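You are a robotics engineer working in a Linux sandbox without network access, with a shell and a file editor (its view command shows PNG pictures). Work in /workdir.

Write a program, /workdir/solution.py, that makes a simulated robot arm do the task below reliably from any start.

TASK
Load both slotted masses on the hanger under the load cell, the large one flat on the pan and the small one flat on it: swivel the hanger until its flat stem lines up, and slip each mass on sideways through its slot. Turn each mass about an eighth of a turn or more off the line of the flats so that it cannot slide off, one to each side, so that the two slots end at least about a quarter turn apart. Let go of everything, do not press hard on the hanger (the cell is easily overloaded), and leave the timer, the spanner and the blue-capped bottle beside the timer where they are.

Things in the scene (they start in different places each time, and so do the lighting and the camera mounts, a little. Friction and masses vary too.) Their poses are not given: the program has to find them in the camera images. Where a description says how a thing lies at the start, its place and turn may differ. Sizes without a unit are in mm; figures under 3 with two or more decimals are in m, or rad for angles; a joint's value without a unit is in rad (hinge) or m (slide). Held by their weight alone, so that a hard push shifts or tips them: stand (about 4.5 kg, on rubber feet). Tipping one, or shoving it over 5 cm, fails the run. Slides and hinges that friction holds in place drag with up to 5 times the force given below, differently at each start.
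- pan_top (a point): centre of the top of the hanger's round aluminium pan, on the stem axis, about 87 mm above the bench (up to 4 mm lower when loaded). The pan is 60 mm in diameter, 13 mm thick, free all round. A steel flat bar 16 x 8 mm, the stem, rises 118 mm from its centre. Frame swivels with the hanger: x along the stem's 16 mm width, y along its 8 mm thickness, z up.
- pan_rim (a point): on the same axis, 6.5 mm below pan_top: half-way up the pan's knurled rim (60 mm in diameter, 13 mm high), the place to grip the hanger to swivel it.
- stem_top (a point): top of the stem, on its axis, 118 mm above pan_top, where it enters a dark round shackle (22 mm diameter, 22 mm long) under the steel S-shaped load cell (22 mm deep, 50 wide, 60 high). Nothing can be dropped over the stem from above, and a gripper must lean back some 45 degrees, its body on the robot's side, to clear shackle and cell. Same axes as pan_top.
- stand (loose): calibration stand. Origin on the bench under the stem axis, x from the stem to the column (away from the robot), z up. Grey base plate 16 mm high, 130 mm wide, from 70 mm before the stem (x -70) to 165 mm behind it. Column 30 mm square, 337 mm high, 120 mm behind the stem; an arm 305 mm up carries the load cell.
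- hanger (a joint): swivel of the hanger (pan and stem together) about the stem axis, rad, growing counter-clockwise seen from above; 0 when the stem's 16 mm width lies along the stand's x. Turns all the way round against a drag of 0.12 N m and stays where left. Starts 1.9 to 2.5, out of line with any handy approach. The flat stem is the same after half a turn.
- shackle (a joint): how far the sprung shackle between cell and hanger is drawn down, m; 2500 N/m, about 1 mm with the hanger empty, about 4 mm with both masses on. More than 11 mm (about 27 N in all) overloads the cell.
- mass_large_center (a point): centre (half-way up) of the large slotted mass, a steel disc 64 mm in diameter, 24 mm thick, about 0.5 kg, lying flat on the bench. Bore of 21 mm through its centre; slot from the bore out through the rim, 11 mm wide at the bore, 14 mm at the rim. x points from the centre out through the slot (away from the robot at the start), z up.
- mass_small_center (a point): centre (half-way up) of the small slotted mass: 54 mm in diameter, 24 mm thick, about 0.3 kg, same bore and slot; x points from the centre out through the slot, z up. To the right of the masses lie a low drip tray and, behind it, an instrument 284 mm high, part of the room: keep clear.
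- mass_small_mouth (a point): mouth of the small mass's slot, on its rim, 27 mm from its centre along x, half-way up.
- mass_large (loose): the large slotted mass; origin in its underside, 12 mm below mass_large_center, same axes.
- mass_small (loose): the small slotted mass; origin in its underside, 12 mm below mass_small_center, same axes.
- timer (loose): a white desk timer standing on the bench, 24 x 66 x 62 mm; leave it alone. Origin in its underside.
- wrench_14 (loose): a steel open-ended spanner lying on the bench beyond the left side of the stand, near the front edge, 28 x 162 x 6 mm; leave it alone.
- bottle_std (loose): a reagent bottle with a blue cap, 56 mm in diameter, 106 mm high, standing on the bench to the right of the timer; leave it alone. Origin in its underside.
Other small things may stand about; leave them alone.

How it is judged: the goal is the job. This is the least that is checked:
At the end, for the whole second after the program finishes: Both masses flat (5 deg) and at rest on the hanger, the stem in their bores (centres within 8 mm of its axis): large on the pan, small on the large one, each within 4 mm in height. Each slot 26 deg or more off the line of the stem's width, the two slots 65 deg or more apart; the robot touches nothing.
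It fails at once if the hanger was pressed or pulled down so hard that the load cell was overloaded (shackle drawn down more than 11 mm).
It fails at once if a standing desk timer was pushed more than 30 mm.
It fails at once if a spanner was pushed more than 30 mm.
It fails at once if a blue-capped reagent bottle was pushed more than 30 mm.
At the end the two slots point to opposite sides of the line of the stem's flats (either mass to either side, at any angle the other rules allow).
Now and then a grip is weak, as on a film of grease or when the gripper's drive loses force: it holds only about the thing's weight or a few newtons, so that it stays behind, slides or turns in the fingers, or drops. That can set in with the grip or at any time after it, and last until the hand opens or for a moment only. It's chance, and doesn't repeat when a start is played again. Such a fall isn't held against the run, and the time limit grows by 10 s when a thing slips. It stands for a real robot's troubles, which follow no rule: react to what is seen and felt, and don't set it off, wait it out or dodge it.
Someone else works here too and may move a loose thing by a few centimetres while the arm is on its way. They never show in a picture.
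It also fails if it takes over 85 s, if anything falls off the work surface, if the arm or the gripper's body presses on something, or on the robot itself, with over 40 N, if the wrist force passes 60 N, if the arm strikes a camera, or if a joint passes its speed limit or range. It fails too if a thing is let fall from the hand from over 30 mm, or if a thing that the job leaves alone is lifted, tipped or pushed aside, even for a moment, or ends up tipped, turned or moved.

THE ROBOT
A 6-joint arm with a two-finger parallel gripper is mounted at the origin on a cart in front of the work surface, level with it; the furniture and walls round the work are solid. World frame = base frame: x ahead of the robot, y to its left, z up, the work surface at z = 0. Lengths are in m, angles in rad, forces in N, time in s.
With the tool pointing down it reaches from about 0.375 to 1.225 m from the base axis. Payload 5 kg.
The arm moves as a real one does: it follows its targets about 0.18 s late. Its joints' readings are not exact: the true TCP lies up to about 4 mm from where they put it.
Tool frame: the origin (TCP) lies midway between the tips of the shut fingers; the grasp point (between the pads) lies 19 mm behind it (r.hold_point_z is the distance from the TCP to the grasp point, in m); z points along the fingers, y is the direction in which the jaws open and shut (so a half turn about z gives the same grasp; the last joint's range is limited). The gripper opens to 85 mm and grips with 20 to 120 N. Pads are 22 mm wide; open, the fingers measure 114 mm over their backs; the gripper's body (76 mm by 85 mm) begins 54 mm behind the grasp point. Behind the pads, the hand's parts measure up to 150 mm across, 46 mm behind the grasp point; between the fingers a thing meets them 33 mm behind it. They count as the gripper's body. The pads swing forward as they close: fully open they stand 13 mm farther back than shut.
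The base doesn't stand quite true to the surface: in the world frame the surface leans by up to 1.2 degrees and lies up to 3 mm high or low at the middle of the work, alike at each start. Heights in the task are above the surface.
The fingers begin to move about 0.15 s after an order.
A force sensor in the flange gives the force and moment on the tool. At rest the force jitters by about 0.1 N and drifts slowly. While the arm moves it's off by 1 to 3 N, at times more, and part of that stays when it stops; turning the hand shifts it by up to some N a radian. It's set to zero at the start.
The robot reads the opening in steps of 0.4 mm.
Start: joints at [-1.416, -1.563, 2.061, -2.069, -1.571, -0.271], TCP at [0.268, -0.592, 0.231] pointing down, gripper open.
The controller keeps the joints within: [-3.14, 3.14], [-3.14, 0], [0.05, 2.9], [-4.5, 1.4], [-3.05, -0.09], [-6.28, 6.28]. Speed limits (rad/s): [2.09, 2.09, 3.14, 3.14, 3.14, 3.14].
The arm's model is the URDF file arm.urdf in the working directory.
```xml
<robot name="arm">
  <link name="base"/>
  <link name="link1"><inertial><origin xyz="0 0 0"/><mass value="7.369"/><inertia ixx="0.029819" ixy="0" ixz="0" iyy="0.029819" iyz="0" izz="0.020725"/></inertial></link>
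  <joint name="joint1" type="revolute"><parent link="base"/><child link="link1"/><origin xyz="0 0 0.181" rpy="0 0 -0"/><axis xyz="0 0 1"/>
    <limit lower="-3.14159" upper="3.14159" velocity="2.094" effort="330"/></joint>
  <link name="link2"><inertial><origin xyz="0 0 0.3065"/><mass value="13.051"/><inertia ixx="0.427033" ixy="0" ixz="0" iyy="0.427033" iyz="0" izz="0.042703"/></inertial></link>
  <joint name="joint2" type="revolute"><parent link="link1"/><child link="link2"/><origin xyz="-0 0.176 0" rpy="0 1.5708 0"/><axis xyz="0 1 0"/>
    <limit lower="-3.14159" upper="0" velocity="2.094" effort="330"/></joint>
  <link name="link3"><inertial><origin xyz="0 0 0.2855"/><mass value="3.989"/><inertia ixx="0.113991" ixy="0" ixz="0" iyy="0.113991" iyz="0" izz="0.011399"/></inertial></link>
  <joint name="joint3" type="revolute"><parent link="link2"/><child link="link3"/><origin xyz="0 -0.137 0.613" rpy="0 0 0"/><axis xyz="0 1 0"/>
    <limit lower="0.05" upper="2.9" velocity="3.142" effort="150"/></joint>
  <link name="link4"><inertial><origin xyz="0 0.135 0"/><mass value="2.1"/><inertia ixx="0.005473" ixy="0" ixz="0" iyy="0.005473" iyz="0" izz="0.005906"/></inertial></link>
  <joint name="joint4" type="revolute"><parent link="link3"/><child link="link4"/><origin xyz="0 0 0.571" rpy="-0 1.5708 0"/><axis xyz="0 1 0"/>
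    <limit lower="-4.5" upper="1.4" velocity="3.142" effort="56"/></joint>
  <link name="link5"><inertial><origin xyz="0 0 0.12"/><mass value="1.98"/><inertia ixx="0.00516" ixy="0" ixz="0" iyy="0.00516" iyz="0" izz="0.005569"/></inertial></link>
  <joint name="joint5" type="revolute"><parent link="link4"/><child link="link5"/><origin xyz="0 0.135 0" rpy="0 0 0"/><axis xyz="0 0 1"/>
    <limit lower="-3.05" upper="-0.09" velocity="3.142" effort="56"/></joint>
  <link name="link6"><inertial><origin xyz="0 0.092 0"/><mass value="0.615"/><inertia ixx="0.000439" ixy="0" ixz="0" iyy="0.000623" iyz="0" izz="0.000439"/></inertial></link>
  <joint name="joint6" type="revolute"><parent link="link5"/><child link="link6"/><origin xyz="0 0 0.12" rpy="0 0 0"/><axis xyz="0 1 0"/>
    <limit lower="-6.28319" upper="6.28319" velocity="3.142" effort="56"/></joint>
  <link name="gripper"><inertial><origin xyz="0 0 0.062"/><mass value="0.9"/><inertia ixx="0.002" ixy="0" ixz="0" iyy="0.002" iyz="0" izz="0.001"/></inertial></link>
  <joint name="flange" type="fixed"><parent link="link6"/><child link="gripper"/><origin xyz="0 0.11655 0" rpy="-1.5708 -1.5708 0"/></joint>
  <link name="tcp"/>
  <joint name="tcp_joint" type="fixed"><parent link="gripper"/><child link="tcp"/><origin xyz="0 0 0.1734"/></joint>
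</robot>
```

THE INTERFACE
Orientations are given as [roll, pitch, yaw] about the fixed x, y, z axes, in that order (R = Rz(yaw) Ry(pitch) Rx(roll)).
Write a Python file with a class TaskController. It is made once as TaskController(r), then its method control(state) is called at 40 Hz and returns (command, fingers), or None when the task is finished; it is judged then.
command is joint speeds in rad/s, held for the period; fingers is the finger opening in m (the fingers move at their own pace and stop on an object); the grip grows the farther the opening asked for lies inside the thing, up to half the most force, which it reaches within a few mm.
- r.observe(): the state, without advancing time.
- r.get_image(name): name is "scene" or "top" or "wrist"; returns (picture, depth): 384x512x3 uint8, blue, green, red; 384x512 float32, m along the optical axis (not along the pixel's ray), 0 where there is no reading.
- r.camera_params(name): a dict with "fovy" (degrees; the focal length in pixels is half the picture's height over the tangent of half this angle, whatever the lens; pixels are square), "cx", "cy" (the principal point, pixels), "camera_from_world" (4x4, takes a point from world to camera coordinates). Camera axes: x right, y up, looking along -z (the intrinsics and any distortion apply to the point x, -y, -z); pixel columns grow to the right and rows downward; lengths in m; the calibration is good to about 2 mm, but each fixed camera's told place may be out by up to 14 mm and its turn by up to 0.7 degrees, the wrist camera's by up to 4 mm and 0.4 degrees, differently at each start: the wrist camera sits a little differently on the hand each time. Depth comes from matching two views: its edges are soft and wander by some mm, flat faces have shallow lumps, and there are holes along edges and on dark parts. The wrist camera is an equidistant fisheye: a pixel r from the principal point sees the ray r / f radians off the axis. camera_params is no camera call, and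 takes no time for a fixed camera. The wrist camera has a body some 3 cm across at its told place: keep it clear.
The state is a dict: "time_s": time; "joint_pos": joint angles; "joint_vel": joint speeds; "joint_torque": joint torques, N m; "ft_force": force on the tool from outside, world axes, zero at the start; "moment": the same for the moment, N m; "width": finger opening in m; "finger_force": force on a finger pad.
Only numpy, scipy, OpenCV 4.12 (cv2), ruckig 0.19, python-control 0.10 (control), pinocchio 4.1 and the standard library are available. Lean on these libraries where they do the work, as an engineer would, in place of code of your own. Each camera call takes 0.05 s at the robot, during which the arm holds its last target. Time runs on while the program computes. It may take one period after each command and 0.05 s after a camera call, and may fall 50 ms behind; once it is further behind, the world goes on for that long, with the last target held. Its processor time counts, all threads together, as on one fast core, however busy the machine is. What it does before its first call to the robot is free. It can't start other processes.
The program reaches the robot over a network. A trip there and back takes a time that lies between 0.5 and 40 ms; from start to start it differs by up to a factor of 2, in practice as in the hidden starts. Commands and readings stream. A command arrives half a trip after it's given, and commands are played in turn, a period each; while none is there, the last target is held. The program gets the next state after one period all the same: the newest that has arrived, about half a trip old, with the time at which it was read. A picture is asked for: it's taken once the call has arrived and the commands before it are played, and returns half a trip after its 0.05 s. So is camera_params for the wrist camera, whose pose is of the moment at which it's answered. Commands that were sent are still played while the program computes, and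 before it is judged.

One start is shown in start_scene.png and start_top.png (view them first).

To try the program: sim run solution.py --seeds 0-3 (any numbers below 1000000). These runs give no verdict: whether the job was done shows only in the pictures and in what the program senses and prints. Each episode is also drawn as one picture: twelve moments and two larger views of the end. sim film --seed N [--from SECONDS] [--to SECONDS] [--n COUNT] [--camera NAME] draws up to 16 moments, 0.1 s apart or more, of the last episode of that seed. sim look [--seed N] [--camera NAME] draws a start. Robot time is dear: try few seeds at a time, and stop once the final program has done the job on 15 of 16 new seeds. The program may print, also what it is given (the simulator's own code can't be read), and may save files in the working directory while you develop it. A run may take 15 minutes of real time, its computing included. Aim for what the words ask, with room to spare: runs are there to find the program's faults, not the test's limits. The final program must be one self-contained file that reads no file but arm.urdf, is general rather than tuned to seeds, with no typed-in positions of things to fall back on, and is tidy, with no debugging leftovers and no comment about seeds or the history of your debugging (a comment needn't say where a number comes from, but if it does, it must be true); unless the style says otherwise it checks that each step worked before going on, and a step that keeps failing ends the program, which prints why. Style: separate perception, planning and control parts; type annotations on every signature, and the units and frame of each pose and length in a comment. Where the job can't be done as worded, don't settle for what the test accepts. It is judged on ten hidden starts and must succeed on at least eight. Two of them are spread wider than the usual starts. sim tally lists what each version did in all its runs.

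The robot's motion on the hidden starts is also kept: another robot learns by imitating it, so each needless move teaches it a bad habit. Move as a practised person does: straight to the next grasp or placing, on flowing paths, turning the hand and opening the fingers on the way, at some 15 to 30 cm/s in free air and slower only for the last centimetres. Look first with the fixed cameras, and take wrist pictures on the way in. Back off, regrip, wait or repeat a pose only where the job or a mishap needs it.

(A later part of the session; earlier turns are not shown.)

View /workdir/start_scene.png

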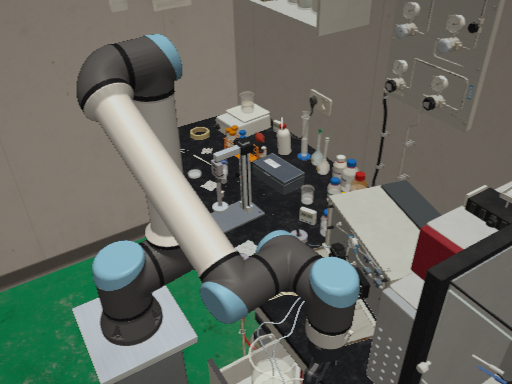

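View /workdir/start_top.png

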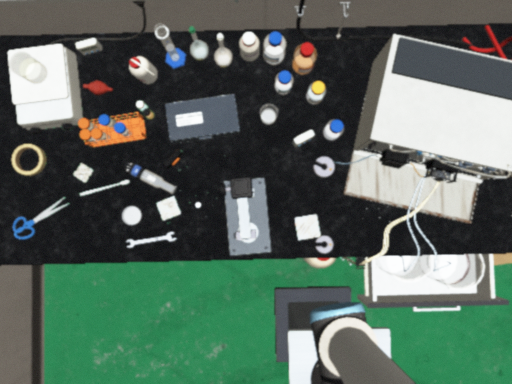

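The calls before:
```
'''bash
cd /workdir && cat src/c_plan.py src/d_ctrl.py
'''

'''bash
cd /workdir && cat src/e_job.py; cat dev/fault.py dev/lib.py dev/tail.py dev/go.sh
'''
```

```text


# ======================================================================================================
# Planning
# ======================================================================================================
# A hand pose is a vector of 8: the place of a point (m, bench), the hand's heading and its lean from
# pointing straight down (rad), and where that same point lies in the tool frame (m). The jaws stay level.
# With the point on the axis of a held disc, a change of heading alone turns the disc on the spot.

PLACE, HEADING, LEAN, POINT = np.s_[:3], 3, 4, np.s_[5:]

WORK_LEAN = np.radians(52)  # keeps the wrist camera clear of the load cell
STEEP_LEAN = np.radians(20)  # for moving a mass about on the bench
LOCK_TURN = np.radians(51)  # of each slot off the line of the stem's width
HOVER = 0.004  # m between a mass and what it slides over
STANDOFF = 0.040  # m between the stem's axis and the rim of a mass as it comes onto the line
SKEWS = np.radians([-42, -37, -32, -28, 28, 32, 37, 42.0])  # slot off the hand's heading: clear of the pads, yet in sight
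BLOCKED = 20.0  # a cost from which on a pose or a plan is not to be used


def hand_axes(poses: Array) -> Array:
    """Rotation(s) (..., 3, 3), bench from tool, of hand pose(s)."""
    forward, lean = along(poses[..., HEADING]), poses[..., LEAN, None]
    x_axis = np.cos(lean) * forward + np.sin(lean) * UP
    z_axis = np.sin(lean) * forward - np.cos(lean) * UP
    return np.stack([x_axis, -along(poses[..., HEADING] + np.pi / 2), z_axis], axis=-1)


def hand_points(poses: Array, points: Array) -> Array:
    """Where tool-frame points (n, 3) lie (m, shape (..., n, 3)) with the hand at the pose(s)."""
    return poses[..., None, PLACE] + (points - poses[..., None, POINT]) @ np.swapaxes(hand_axes(poses), -1, -2)


def moved(poses: Array, shift: Array) -> Array:
    """The hand pose(s) shifted by a vector (m)."""
    poses = poses.copy()
    poses[..., PLACE] += shift
    return poses


def backed_off(poses: Array, back: float, up: float) -> Array:
    """The hand pose(s) drawn back against the heading and raised (m)."""
    return moved(poses, up * UP - back * along(poses[..., HEADING]))


Approach = tuple[Array, Array, Array]  # hand poses: where it begins, where the hand can still stop and shift, the goal


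def from_above(goal: Array) -> Approach:
    """The way down to a mass on the bench."""
    return backed_off(goal, 0.045, 0.062), backed_off(goal, 0.028, 0.04), goal


def from_behind(goal: Array) -> Approach:
    """The way in to the pan, or to a mass on the hanger."""
    return backed_off(goal, 0.08, 0.02), backed_off(goal, 0.055, 0.012), goal


def along_line(goal: Array, line: Any, radius: float) -> Approach:
    """The way over the stem, along this heading (rad), for a held mass of this radius (m)."""
    return moved(goal, 0.006 * UP - (radius + STANDOFF) * along(line)), moved(goal, -(radius + 0.024) * along(line)), goal


@dataclass(frozen=True)
class Grip:
    """How a level disc sits in the hand."""
    point: Array  # m, tool frame: centre of the top face
    lean: float  # rad, of the hand
    skew: Any  # rad, the disc's heading less the hand's; an array stands for so many grips

    @staticmethod
    def planned(radius: float, skew: Any = 0.0, lean: float = WORK_LEAN) -> Grip:
        """The rim just inside the pads' tips, whose lower corners stay 5 mm above a mass's underside."""
        back, rise = 0.008, MASS_THICKNESS - 0.005 - PAD_HALF_WIDTH * np.sin(lean)  # from the middle of a tip
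        setback = PAD_SETBACK * (2 * radius / FULL_OPENING) ** 2.7  # the pads swing on an arc
        point = [rise * np.sin(lean) - back * np.cos(lean), 0.0, -setback - back * np.sin(lean) - rise * np.cos(lean)]
        return Grip(np.array(point), lean, skew)

    @staticmethod
    def measured(in_tool: Array) -> Grip:
        """From the 4x4 pose of the disc's top face in the tool frame."""
        slot, _, normal, point = in_tool[:3].T
        lean = float(np.arctan2(normal[0], -normal[2]))
        return Grip(point, lean, float(np.arctan2(-slot[1], slot[0] * np.cos(lean) + slot[2] * np.sin(lean))))

    def in_tool(self) -> Array:
        """4x4 pose of the disc's top face in the tool frame."""
        pose = np.eye(4)
        pose[:3, :3] = hand_axes(self.pose(np.zeros(3), 0.0)).T
        pose[:3, 3] = self.point
        return pose

    def pose(self, top: Array, heading: Any) -> Array:
        """The hand pose(s) that put the disc's top at this place (m) with the heading(s) (rad)."""
        hand_heading = wrap(heading - self.skew)  # so the hand never swings through pointing at the robot
        poses = np.empty((*np.shape(hand_heading), 8))
        poses[..., PLACE], poses[..., HEADING], poses[..., LEAN], poses[..., POINT] = top, hand_heading, self.lean, self.point
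        return poses


def opening_for(radius: float) -> float:
    """Finger opening (m) with room on both sides of a disc."""
    return min(FULL_OPENING, 2 * radius + 0.022)


def hand_spheres(opening: float) -> Array:
    """Spheres (x, y, z, radius; m, tool frame) that fill the fingers at this opening (m), gripper, wrist and camera."""
    half = opening / 2
    finger = [(-0.004, half + 0.007, -0.013, 0.008), (0.004, half + 0.007, -0.013, 0.008), (0.0, half + 0.009, -0.033, 0.012),
              (0.0, half + 0.013, -0.06, 0.02), (0.0, 0.02, -0.07, 0.02), (0.0, half + 0.01, -0.085, 0.023),
              (-0.02, 0.018, -0.09, 0.022), (0.02, 0.018, -0.09, 0.022)]
    body = [(0.0, 0.0, -0.115, 0.045)] + [(0.0, 0.0, z, 0.055) for z in (-0.17, -0.22, -0.27, -0.32)]
    return np.vstack([finger, np.multiply(finger, [1, -1, 1, 1]), body, [(0.067, 0.006, -0.143, 0.024)]])


def laden_spheres(mass: Mass, grip: Grip) -> Array:
    """The same for the hand with a mass in it."""
    half = MASS_THICKNESS / 2
    ring = transform(grip.in_tool(), (mass.radius - half + 0.002) * along(np.arange(8) * np.pi / 4) - half * UP)
    return np.vstack([hand_spheres(2 * mass.radius), np.column_stack([ring, np.full(8, half)])])


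def arm_angles(poses: Array) -> tuple[Array, Array]:
    """Joint angles (rad) for hand pose(s), in closed form with the URDF's lengths, and the wrist's radius (m)."""
    shoulder, offset, upper_arm, forearm, wrist_link, to_wrist = 0.181, 0.174, 0.613, 0.571, 0.12, 0.29  # m
    wrist = hand_points(poses, np.array([[0.0, 0.0, -to_wrist]]))[..., 0, :]
    radius = np.hypot(wrist[..., 0], wrist[..., 1])
    outward = np.sqrt(np.maximum(radius ** 2 - offset ** 2, 1e-6))
    base = np.arctan2(wrist[..., 1], wrist[..., 0]) - np.arctan2(offset, outward)
    lean, swing = poses[..., LEAN], poses[..., HEADING] - base
    pitch = np.arctan2(np.sin(lean) * np.cos(swing), np.cos(lean))
    x, z = outward - wrist_link * np.cos(pitch), wrist[..., 2] - wrist_link * np.sin(pitch) - shoulder
    elbow = np.arccos(np.clip((x ** 2 + z ** 2 - upper_arm ** 2 - forearm ** 2) / (2 * upper_arm * forearm), -1, 1))
    lift = -np.arctan2(z, x) - np.arctan2(forearm * np.sin(elbow), upper_arm + forearm * np.cos(elbow))
    yaw = np.arcsin(np.sin(lean) * np.sin(swing)) - np.pi / 2
    roll = -np.arctan2(np.cos(pitch) * np.sin(swing), np.cos(pitch) * np.cos(lean) * np.cos(swing) + np.sin(pitch) * np.sin(lean))
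    return np.stack([base, lift, elbow, -np.pi / 2 - pitch - lift - elbow, yaw, roll], axis=-1), radius


def reach_cost(poses: Array) -> Array:
    """Cost of hand pose(s) for nearing the limits of joints 3 and 4, or folding the wrist against the upper arm."""
    angles, radius = arm_angles(poses)
    room = np.minimum.reduce([(2.89 - angles[..., 2]) / 0.15, (angles[..., 3] + 4.5) / 0.35, (radius - 0.30) / 0.07])
    return 1.5 * np.maximum(1 - room, 0) + 10 * BLOCKED * np.maximum(0.2 - room, 0)


def gap_cost(gap: Array) -> Array:
    """Cost of passing things at this distance (m)."""
    return 120 * np.maximum(0.02 - gap, 0) + BLOCKED * np.maximum(0.005 - gap, 0) / 0.003


class World:
    """What is known of the bench: a map of its clutter, the hanger and the masses still to be loaded."""

    TIERS = (0.012, 0.018, 0.03, 0.065, 0.115, 0.18, 0.45)  # m: heights of clutter, each rounded up to the next

    def __init__(self, survey: Survey) -> None:
        foot, self.stand_heading = survey.find_stand()  # m, rad
        self.hanger = Disc(foot + PAN_HEIGHT * UP, 0.0, UP)  # its top is that of the pan or of the load on it
        self.masses = survey.find_masses((LARGE, SMALL))
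        for mass in (LARGE, SMALL):
            if mass not in self.masses:
                raise JobFailed(f"the top camera shows no {mass.name}")
        self.level = survey.level  # m, z of the bench's surface
        self.bias = np.zeros(3)  # m, to be added to places from the top camera

        # The masses and the tall parts of the stand leave the map; `gap` puts them where they were last seen.
        heights, cells = survey.height_map(), survey.cell_places()
        ahead, aside = cv2.split((cells - foot[:2]) @ plane_pose(foot, UP, self.stand_heading)[:2, :2])
        cleared = (np.abs(ahead - 0.05) < 0.14) & (np.abs(aside) < 0.11)
        for mass, disc in self.masses.items():
            cleared |= np.hypot(*cv2.split(cells - disc.top[:2])) < mass.radius + 0.008
        heights[cleared] = 0.0
        heights[(np.abs(ahead - 0.0475) < 0.1175) & (np.abs(aside) < 0.065)] = 0.016  # the base plate
        heights[survey.tray(cleared) & (heights < 0.018)] = 0.018
        self.bare = distances_to(~survey.low_ground | (heights > self.TIERS[0])) > 0.05  # cells with room for a mass

        # Low, thin things such as tubing are better avoided, but do not bar the way.
        thin = (heights > self.TIERS[0]) & (heights < 0.03) & (ndimage.grey_opening(ndimage.grey_closing(heights, 3), 9) < self.TIERS[0])
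        self.to_thin = distances_to(thin)
        self.to_tiers = [distances_to((heights > tier) & ~thin) for tier in self.TIERS[:-1]]
        self.to_tiers[2:] = [np.maximum(distances - 0.005, 0) for distances in self.to_tiers[2:]]  # tall things may topple

    def correct(self, hanger: Disc) -> None:
        """Take the wrist camera's first sight of the empty hanger as the measure of the top camera's error."""
        self.bias = hanger.top - self.hanger.top
        self.hanger = hanger
        self.level += self.bias[2]
        for disc in self.masses.values():
            disc.top += self.bias

    def cells(self, points: Array) -> tuple[Array, Array]:
        """Indices into the maps of the points (m)."""
        index = ((points[..., :2] - self.bias[:2] - Survey.CORNER) / Survey.CELL).astype(int)
        return np.clip(index[..., 0], 0, Survey.SHAPE[0] - 1), np.clip(index[..., 1], 0, Survey.SHAPE[1] - 1)

    def gap(self, poses: Array, spheres: Array, without: Mass | None) -> Array:
        """Least distance (m), at each hand pose, from the tool-frame spheres to anything but this mass."""
        centres = hand_points(poses, spheres[:, :3]) - self.level * UP
        cells = self.cells(centres)
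        x, y, z = np.moveaxis(centres, -1, 0).astype(np.float32)
        stem, column = self.hanger.top, self.hanger.top + COLUMN_OFFSET * along(self.stand_heading)
        posts = [(stem, 0.032, 0.07, stem[2] - self.level), (stem, 0.011, 0.07, 0.23), (stem, 0.028, 0.225, 0.32),
                 ((stem + column) / 2, 0.035, 0.28, 0.32), (column, 0.022, 0.0, 0.3), (column, 0.05, 0.27, 0.36)]
        posts += [(disc.top, mass.radius, 0.0, disc.top[2] - self.level) for mass, disc in self.masses.items() if mass != without]
        squared = np.maximum(self.to_thin[cells] ** 2 + np.maximum(z - 0.018, 0) ** 2, (spheres[:, 3] + 0.01) ** 2)
        for distances, top in zip(self.to_tiers, self.TIERS[1:]):
            squared = np.minimum(squared, distances[cells] ** 2 + np.maximum(z - top, 0) ** 2)
        for axis, radius, bottom, top in posts:
            sideways = np.maximum(np.sqrt((x - float(axis[0])) ** 2 + (y - float(axis[1])) ** 2) - radius, 0)
            squared = np.minimum(squared, sideways ** 2 + (z - np.clip(z, bottom, float(top))) ** 2)
        return (np.sqrt(squared) - spheres[:, 3]).min(axis=-1)


def grasp_costs(world: World, mass: Mass, poses: Array) -> Array:
    """Cost of coming down on a mass on the bench to grip it at each of the hand poses."""
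    descent = np.linspace(from_above(poses)[0], poses, 5)
    return (gap_cost(world.gap(descent, hand_spheres(opening_for(mass.radius)), mass)) + reach_cost(descent)).max(axis=0)


def stand_costs(world: World, first: Array, last: Array) -> Array:
    """Cost of turning the leaning hand about the stem from one heading (rad) to another, and backing off."""
    headings = np.radians(np.arange(-178, 179, 2.0))
    poses = Grip.planned(PAN_RADIUS).pose(world.hanger.top, headings)
    round_the_side = np.abs(headings - world.stand_heading)  # far round, the knuckles near the column
    costs = reach_cost(poses) + 3 * np.maximum(round_the_side - 1.4, 0) + 20 * BLOCKED * np.maximum(round_the_side - 1.82, 0)
    leaving = np.interp(last, headings, reach_cost(from_behind(poses)[1]))
    return np.maximum(np.interp(np.linspace(first, last, 12), headings, costs).max(axis=0), leaving)


def loading_costs(world: World, mass: Mass, disc: Disc, lines: Array, side: int) -> Array:
    """Cost (lines, SKEWS) of picking the mass up, sliding it on along each line (rad) and turning it to this side."""
    grips = Grip.planned(mass.radius, SKEWS)
    picks = grips.pose(disc.top, disc.heading)
    loaded = grips.pose(world.hanger.top + MASS_THICKNESS * UP, lines[:, None])
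    lined_up = along_line(loaded, lines[:, None], mass.radius)[0]
    carry = np.linspace(np.broadcast_to(picks, loaded.shape), lined_up, 16)
    turning_late = carry.copy()
    turning_late[:11, ..., HEADING] = picks[:, HEADING]
    turning_late[10:, ..., HEADING] = np.linspace(turning_late[10, ..., HEADING], lined_up[..., HEADING], 6)
    carrying = np.minimum(reach_cost(carry).max(axis=0), reach_cost(turning_late).max(axis=0) + 0.5)
    return (grasp_costs(world, mass, picks) + reach_cost(lined_up) + np.minimum(carrying, 6.0)
            + stand_costs(world, loaded[..., HEADING], loaded[..., HEADING] + side * LOCK_TURN)
            + 1.5 * np.abs(np.abs(SKEWS) - 0.58))


@dataclass(frozen=True)
class Plan:
    line: float  # rad, heading along which the masses slide on
    swivel: float  # rad, turn of the hanger that brings its stem onto that line
    pan_heading: float  # rad, of the hand as it grips the pan
    sides: dict[Mass, int]  # +1: the slot turns counter-clockwise off the line


def plan_job(world: World, hand_heading: float) -> Plan:
    """The line, the swivel and the sides that keep the hand clear of things with the least turning.

    `hand_heading` (rad) is the heading with which the hand comes to the pan most readily.
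    """
    lines = world.stand_heading + np.radians(np.arange(-10, 81, 5.0))
    swivels = wrap(lines - world.hanger.heading, np.pi)
    starts = np.tile(np.radians(np.arange(-90, 111, 5.0)), (len(lines), 1))
< truncated lines 263-326 >
...None] * UP)
        poses[:, HEADING] = start[HEADING] + turned * span[HEADING]
        poses[:, LEAN] *= leaning
        return poses

    def hazards(routes: Array) -> Array:
        """Cost of routes (n, corners, 8) for what they pass. Away from the ends the hand needs room to round corners."""
        steps = np.diff(routes, axis=1)
        sweep = np.linalg.norm(steps[..., PLACE], axis=-1) + 0.1 * np.abs(steps[..., [HEADING, LEAN]]).sum(axis=-1)
        share = np.linspace(0, 1, int(sweep.max() / 0.02) + 2)[:, None, None, None]
        poses = routes[:, :-1] + share * steps
        costs = reach_cost(poses)
        live = costs.max(axis=(0, 2)) < unavoidable + BLOCKED / 2
        from_ends = np.minimum(*(np.linalg.norm((poses[:, live] - end)[..., PLACE], axis=-1) for end in (start, goal)))
        costs[:, live] += gap_cost(world.gap(poses[:, live], spheres, without) - np.minimum(0.25 * from_ends, 0.015))
        return costs.max(axis=(0, 2))

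    def families() -> Iterator[Array]:
        yield np.empty((1, 0, 8))
        grid = itertools.product((0.3, 0.5, 0.7), (0, -0.04, 0.04, -0.08, 0.08, -0.13, 0.13), (0, 0.04, 0.09),
                                 (0.0, 0.5, 1.0), (1.0, 0.6) if without is None else (1.0,))
        yield vias(*np.array(list(grid)).T)[:, None]
        draws = np.random.default_rng(0).uniform([-0.1, -0.2, 0.0, -0.3, 0.5], [0.5, 0.2, 0.15, 1.3, 1.0], (2, 600, 5))
        draws[1, :, 0] += 0.6
        yield np.stack([vias(*draws[0].T), vias(*draws[1].T)], axis=1)

    unavoidable = (gap_cost(world.gap(np.array([start, goal]), spheres, without)) + reach_cost(np.array([start, goal]))).max()
    best_cost, best = np.inf, None
    for count, middles in enumerate(families()):
        if count == 2 and best is not None:
            break
        routes = np.concatenate([np.tile(start, (len(middles), 1, 1)), middles, np.tile(goal, (len(middles), 1, 1))], axis=1)
        steps = np.diff(routes, axis=1)
        lengths, turns = np.linalg.norm(steps[..., PLACE], axis=-1), np.abs(steps[..., [HEADING, LEAN]]).max(axis=-1)
        efforts = (15 * lengths + 15 * np.maximum(lengths, 0.23 * turns) + np.abs(steps[..., LEAN])).sum(axis=1) + 1.5 * count
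        for batch in np.array_split(np.argsort(efforts), len(routes) // 16 + 1):
            if efforts[batch[0]] + unavoidable >= best_cost:
                break
            risks = hazards(routes[batch])
            costs = np.where(risks < unavoidable + BLOCKED / 2, efforts[batch] + risks, np.inf)
            if costs.min() < best_cost:
                best_cost, best = costs.min(), routes[batch[np.argmin(costs)]]
    if best is None:
        raise JobFailed("the hand has no clear way to where it has to go")
    return list(best[1:])


# ======================================================================================================
# Control
# ======================================================================================================

@dataclass(frozen=True)
class Pace:
    speed: float  # m/s
    turn_rate: float  # rad/s


FAST = Pace(0.28, 1.2)  # in free air
LEAVING = Pace(0.16, 1.0)
NEAR = Pace(0.10, 0.9)  # on the last stretch
ENGAGED = Pace(0.05, 0.9)  # about the stem
TOUCH = Pace(0.012, 0.3)
JOINT_LOWER = np.array([-3.14, -3.14, 0.05, -4.5, -3.05, -6.28])  # rad
JOINT_UPPER = np.array([3.14, 0.0, 2.9, 1.4, -0.09, 6.28])  # rad
JOINT_SPEED = np.array([2.09, 2.09, 3.14, 3.14, 3.14, 3.14])  # rad/s


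class Arm:
    """Kinematics in the bench frame, and the joint targets sent so far."""

    def __init__(self, joints: Array, bench_from_world: Array) -> None:
        self.model = pin.buildModelFromUrdf("arm.urdf")
        self.data = self.model.createData()
        self.tcp = self.model.getFrameId("tcp")
        self.bench_from_world = bench_from_world  # 4x4
        self.target = joints.copy()  # rad

    def tool_pose(self, joints: Array) -> Array:
        """4x4, bench from tool."""
        pin.framesForwardKinematics(self.model, self.data, joints)
        return self.bench_from_world @ self.data.oMf[self.tcp].homogeneous

    def hand_pose(self, joints: Array, point: Array) -> Array:
        """The hand pose, of the given tool-frame point (m), at these joint angles."""
        pose = self.tool_pose(joints)
        lean = np.arctan2(pose[2, 0], -pose[2, 2])
        return np.concatenate([transform(pose, point), [wrap(bearing(pose[:3, 1]) + np.pi / 2), lean], point])

    def speeds_to(self, pose: Array) -> Array:
        """Joint speeds (rad/s) that bring the target to the hand pose in one period."""
        axes = hand_axes(pose)
        tcp = pose[PLACE] - axes @ pose[POINT]
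        joints = self.target
        for _ in range(2):
            now = self.tool_pose(joints)
            error = np.concatenate([now[:3, :3].T @ (tcp - now[:3, 3]), pin.log3(now[:3, :3].T @ axes)])
            jacobian = pin.computeFrameJacobian(self.model, self.data, joints, self.tcp, pin.LOCAL)
            joints = joints + np.linalg.solve(jacobian.T @ jacobian + 1e-5 * np.eye(6), jacobian.T @ error)
        speeds = (np.clip(joints, JOINT_LOWER + 0.01, JOINT_UPPER - 0.01) - self.target) / PERIOD
        speeds /= max(1.0, np.abs(speeds / (0.8 * JOINT_SPEED)).max())
        self.target = self.target + speeds * PERIOD
        return speeds


@dataclass
class Leg:
    goal: Array  # hand pose
    pace: Pace


class Path:
    """A leading pose runs along straight legs at steady speeds; the hand gets its smoothed trail."""

    KERNEL = np.hanning(20)[1:-1] / np.hanning(20).sum()

    def __init__(self, pose: Array) -> None:
        self.legs: deque[Leg] = deque()
        self.lead = pose.copy()
        self.trail = np.tile(pose, (len(self.KERNEL), 1))

    @property
    def pose(self) -> Array:
        """The hand pose now commanded."""
        return self.KERNEL @ self.trail

    @property
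    def end(self) -> Array:
        """The hand pose at the end of the last leg."""
        return self.legs[-1].goal if self.legs else self.lead

    @property
    def moving(self) -> bool:
        return bool(self.legs) or np.abs(self.pose - self.lead).max() > 1e-4

    def add(self, goal: Array, pace: Pace) -> None:
        self.legs.append(Leg(goal, pace))

    def retarget(self, goal: Array, legs: int) -> None:
        """End at this hand pose instead, carrying the last so many legs along."""
        change = goal - self.end
        for leg in list(self.legs)[-legs:]:
            leg.goal = leg.goal + change
        if len(self.legs) < legs:
            self.lead = self.lead + change

    def nudge(self, shift: Array) -> None:
        """Shift the whole path at once by a vector (m)."""
        self.lead, self.trail = moved(self.lead, shift), moved(self.trail, shift)
        for leg in self.legs:
            leg.goal = moved(leg.goal, shift)

    def stop_at(self, pose: Array) -> None:
        """Drop the path and hold this hand pose."""
        self.legs.clear()
        self.lead, self.trail = pose.copy(), np.tile(pose, (len(self.KERNEL), 1))

    def advance(self) -> Array:
        """The hand pose for the next period."""
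        time_left = PERIOD
        while self.legs and time_left > 0:
            leg = self.legs[0]
            change = leg.goal - self.lead
            joint_changes = 100 * wrap(np.diff(arm_angles(np.array([self.lead, self.lead + change / 100]))[0], axis=0))
            duration = max(np.linalg.norm(change[PLACE]) / leg.pace.speed,
                           np.abs(change[[HEADING, LEAN]]).max() / leg.pace.turn_rate,
                           np.abs(joint_changes / (0.55 * JOINT_SPEED)).max())
            if duration > time_left:
                self.lead = self.lead + change * time_left / duration
            else:
                self.lead = self.legs.popleft().goal
            time_left -= duration
        self.trail = np.vstack([self.trail[1:], self.lead])
        return self.pose


class ForceSense:
    """Contact force (N, bench frame), less the sensor's own bias, which turns with the hand."""

    def __init__(self, start_axes: Array) -> None:
        self.start_axes = start_axes  # 3x3, bench from tool when the sensor was zeroed
        self.normal_matrix, self.normal_vector = 0.1 * np.eye(3), np.zeros(3)
        self.learning = True
        self.recent: deque[Array] = deque([np.zeros(3)] * 10, maxlen=10)
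        self.zero = np.zeros(3)

    def update(self, reading: Array, axes: Array) -> None:
        """Take a reading (N) with the tool's axes (3x3, bench from tool)."""
        turned = axes - self.start_axes
        if self.learning:
            self.normal_matrix += turned.T @ turned
            self.normal_vector += turned.T @ reading
        self.recent.append(reading - turned @ np.linalg.solve(self.normal_matrix, self.normal_vector))

    def tare(self) -> None:
        """Count the present load as none. The hand has not touched anything before the first tare."""
        self.learning = False
        self.zero = np.mean(self.recent, axis=0)

    @property
    def force(self) -> Array:
        return (self.recent[-1] + self.recent[-2]) / 2 - self.zero


class Robot:
    """The arm, the fingers and the senses."""

    def __init__(self, link: Any) -> None:
        self.link = link
        self.state: State = link.observe()
        joints = self.state["joint_pos"]
        params = link.camera_params("top")
        in_world = View(*self.picture("top"), Lens(params, fisheye=False), np.linalg.inv(params["camera_from_world"]), np.eye(4))
        bench_from_world = np.linalg.inv(plane_pose(np.zeros(3), normal_of(bench_plane(in_world)), 0.0))
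        self.first_top_view = replace(in_world, pose=bench_from_world @ in_world.pose)
        self.arm = Arm(joints, bench_from_world)

        params = link.camera_params("wrist")
        self.wrist_lens = Lens(params, fisheye=True)
        self.mount = np.linalg.inv(self.arm.tool_pose(joints)) @ bench_from_world @ np.linalg.inv(params["camera_from_world"])
        shift = mount_correction(replace(self.wrist_view(), pose=self.mount, hand=np.eye(4)))
        if np.abs(shift).max() < 0.007:
            self.mount[:3, 3] += shift  # 4x4, tool from camera

        self.path = Path(self.arm.hand_pose(joints, np.zeros(3)))
        self.sense = ForceSense(self.arm.tool_pose(joints)[:3, :3])
        self.opening = FULL_OPENING  # m, asked of the fingers

    def read(self, state: State) -> None:
        self.state = state
        self.sense.update(self.arm.bench_from_world[:3, :3] @ state["ft_force"], self.arm.tool_pose(state["joint_pos"])[:3, :3])

    def command(self) -> tuple[Array, float]:
        """Joint speeds (rad/s) and finger opening (m) for this period."""
        return self.arm.speeds_to(self.path.advance()), self.opening

    def hand_pose(self) -> Array:
        """The hand pose as the joints read it."""
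        return self.arm.hand_pose(self.state["joint_pos"], self.path.pose[POINT])

    def picture(self, camera: str) -> tuple[Array, Array]:
        """Grey levels and depth (m)."""
        colour, depth = self.link.get_image(camera)
        return cv2.cvtColor(colour, cv2.COLOR_BGR2GRAY), depth

    def top_view(self) -> View:
        grey, depth = self.picture("top")
        return replace(self.first_top_view, grey=grey, depth=depth)

    def wrist_view(self) -> View:
        """A wrist picture, posed by the joints as they were at the start of its 0.05 s."""
        before = self.link.observe()
        grey, depth = self.picture("wrist")
        after = self.link.observe()
        share = max(0.0, 1 - 0.05 / max(after["time_s"] - before["time_s"], 0.05))
        hand = self.arm.tool_pose(before["joint_pos"] + share * (after["joint_pos"] - before["joint_pos"]))
        return View(grey, depth, self.wrist_lens, hand @ self.mount, hand)

    def wait(self, duration: float) -> Steps[None]:
        for _ in range(round(duration / PERIOD)):
            yield

    def in_sight(self, point: Array) -> bool:
        """Whether the point (m) lies well inside the wrist picture, beyond the fingers or between them."""
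        camera = self.arm.tool_pose(self.state["joint_pos"]) @ self.mount
        column, row = self.wrist_lens.project(transform(np.linalg.inv(camera), point)) - self.wrist_lens.centre
        return bool(abs(column) < 200 and -160 < row < (75 if abs(column) < 35 else 20))

    def until_in_sight(self, point: Array, distance: float) -> Steps[None]:
        """Go on until the point (m) is in sight and the hand within `distance` (m) of it, or the hand has stopped."""
        while self.path.moving and not (np.linalg.norm(self.hand_pose()[PLACE] - point) < distance and self.in_sight(point)):
            yield

    def until_within(self, distance: float) -> Steps[None]:
        """Go on until the hand is this near (m) the end of its path, or has stopped."""
        while self.path.moving and np.linalg.norm(self.hand_pose()[PLACE] - self.path.end[PLACE]) > distance:
            yield

    def finish_path(self) -> Steps[None]:
        while self.path.moving:
            yield

    def give_way(self, directions: Array) -> None:
        """Yield for one period to the contact force, in the directions that the 3x3 projection keeps."""
        force = directions @ self.sense.force
        size = np.linalg.norm(force)
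        if size > 2.0:
            self.path.nudge(force / size * min(0.0006 * (size - 2.0), 0.008) * PERIOD)

    def finish_gently(self, directions: Array, limit: float) -> Steps[bool]:
        """Follow the path, giving way in the given directions; stop and return False at a force over `limit` (N)."""
        while self.path.moving:
            if np.linalg.norm(self.sense.force) > limit:
                self.path.stop_at(self.hand_pose())
                return False
            self.give_way(directions)
            yield
        return True

    def close_on(self, radius: float, directions: Array) -> Steps[bool]:
        """Grip a disc of this radius (m), giving way in the given directions; whether it is between the pads."""
        self.opening = 2 * radius - 0.012
        for _ in range(32):
            yield
            self.give_way(directions)
            if self.state["finger_force"] > 30.0 or self.empty:
                break
        return self.holds(radius)

    @property
    def empty(self) -> bool:
        """Whether the fingers have closed as far as they were asked to."""
        return self.state["width"] < self.opening + 0.002

    def holds(self, radius: float) -> bool:
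        """Whether the fingers stand as they do on a disc of this radius (m)."""
        return abs(self.state["width"] - 2 * radius) < 0.005

    def let_go(self, radius: float) -> Steps[None]:
        """Open, until the pads are clear of a disc of this radius (m)."""
        self.opening = opening_for(radius)
        for _ in range(40):
            yield
            if self.state["width"] > min(2 * radius + 0.004, self.opening):
                break
```

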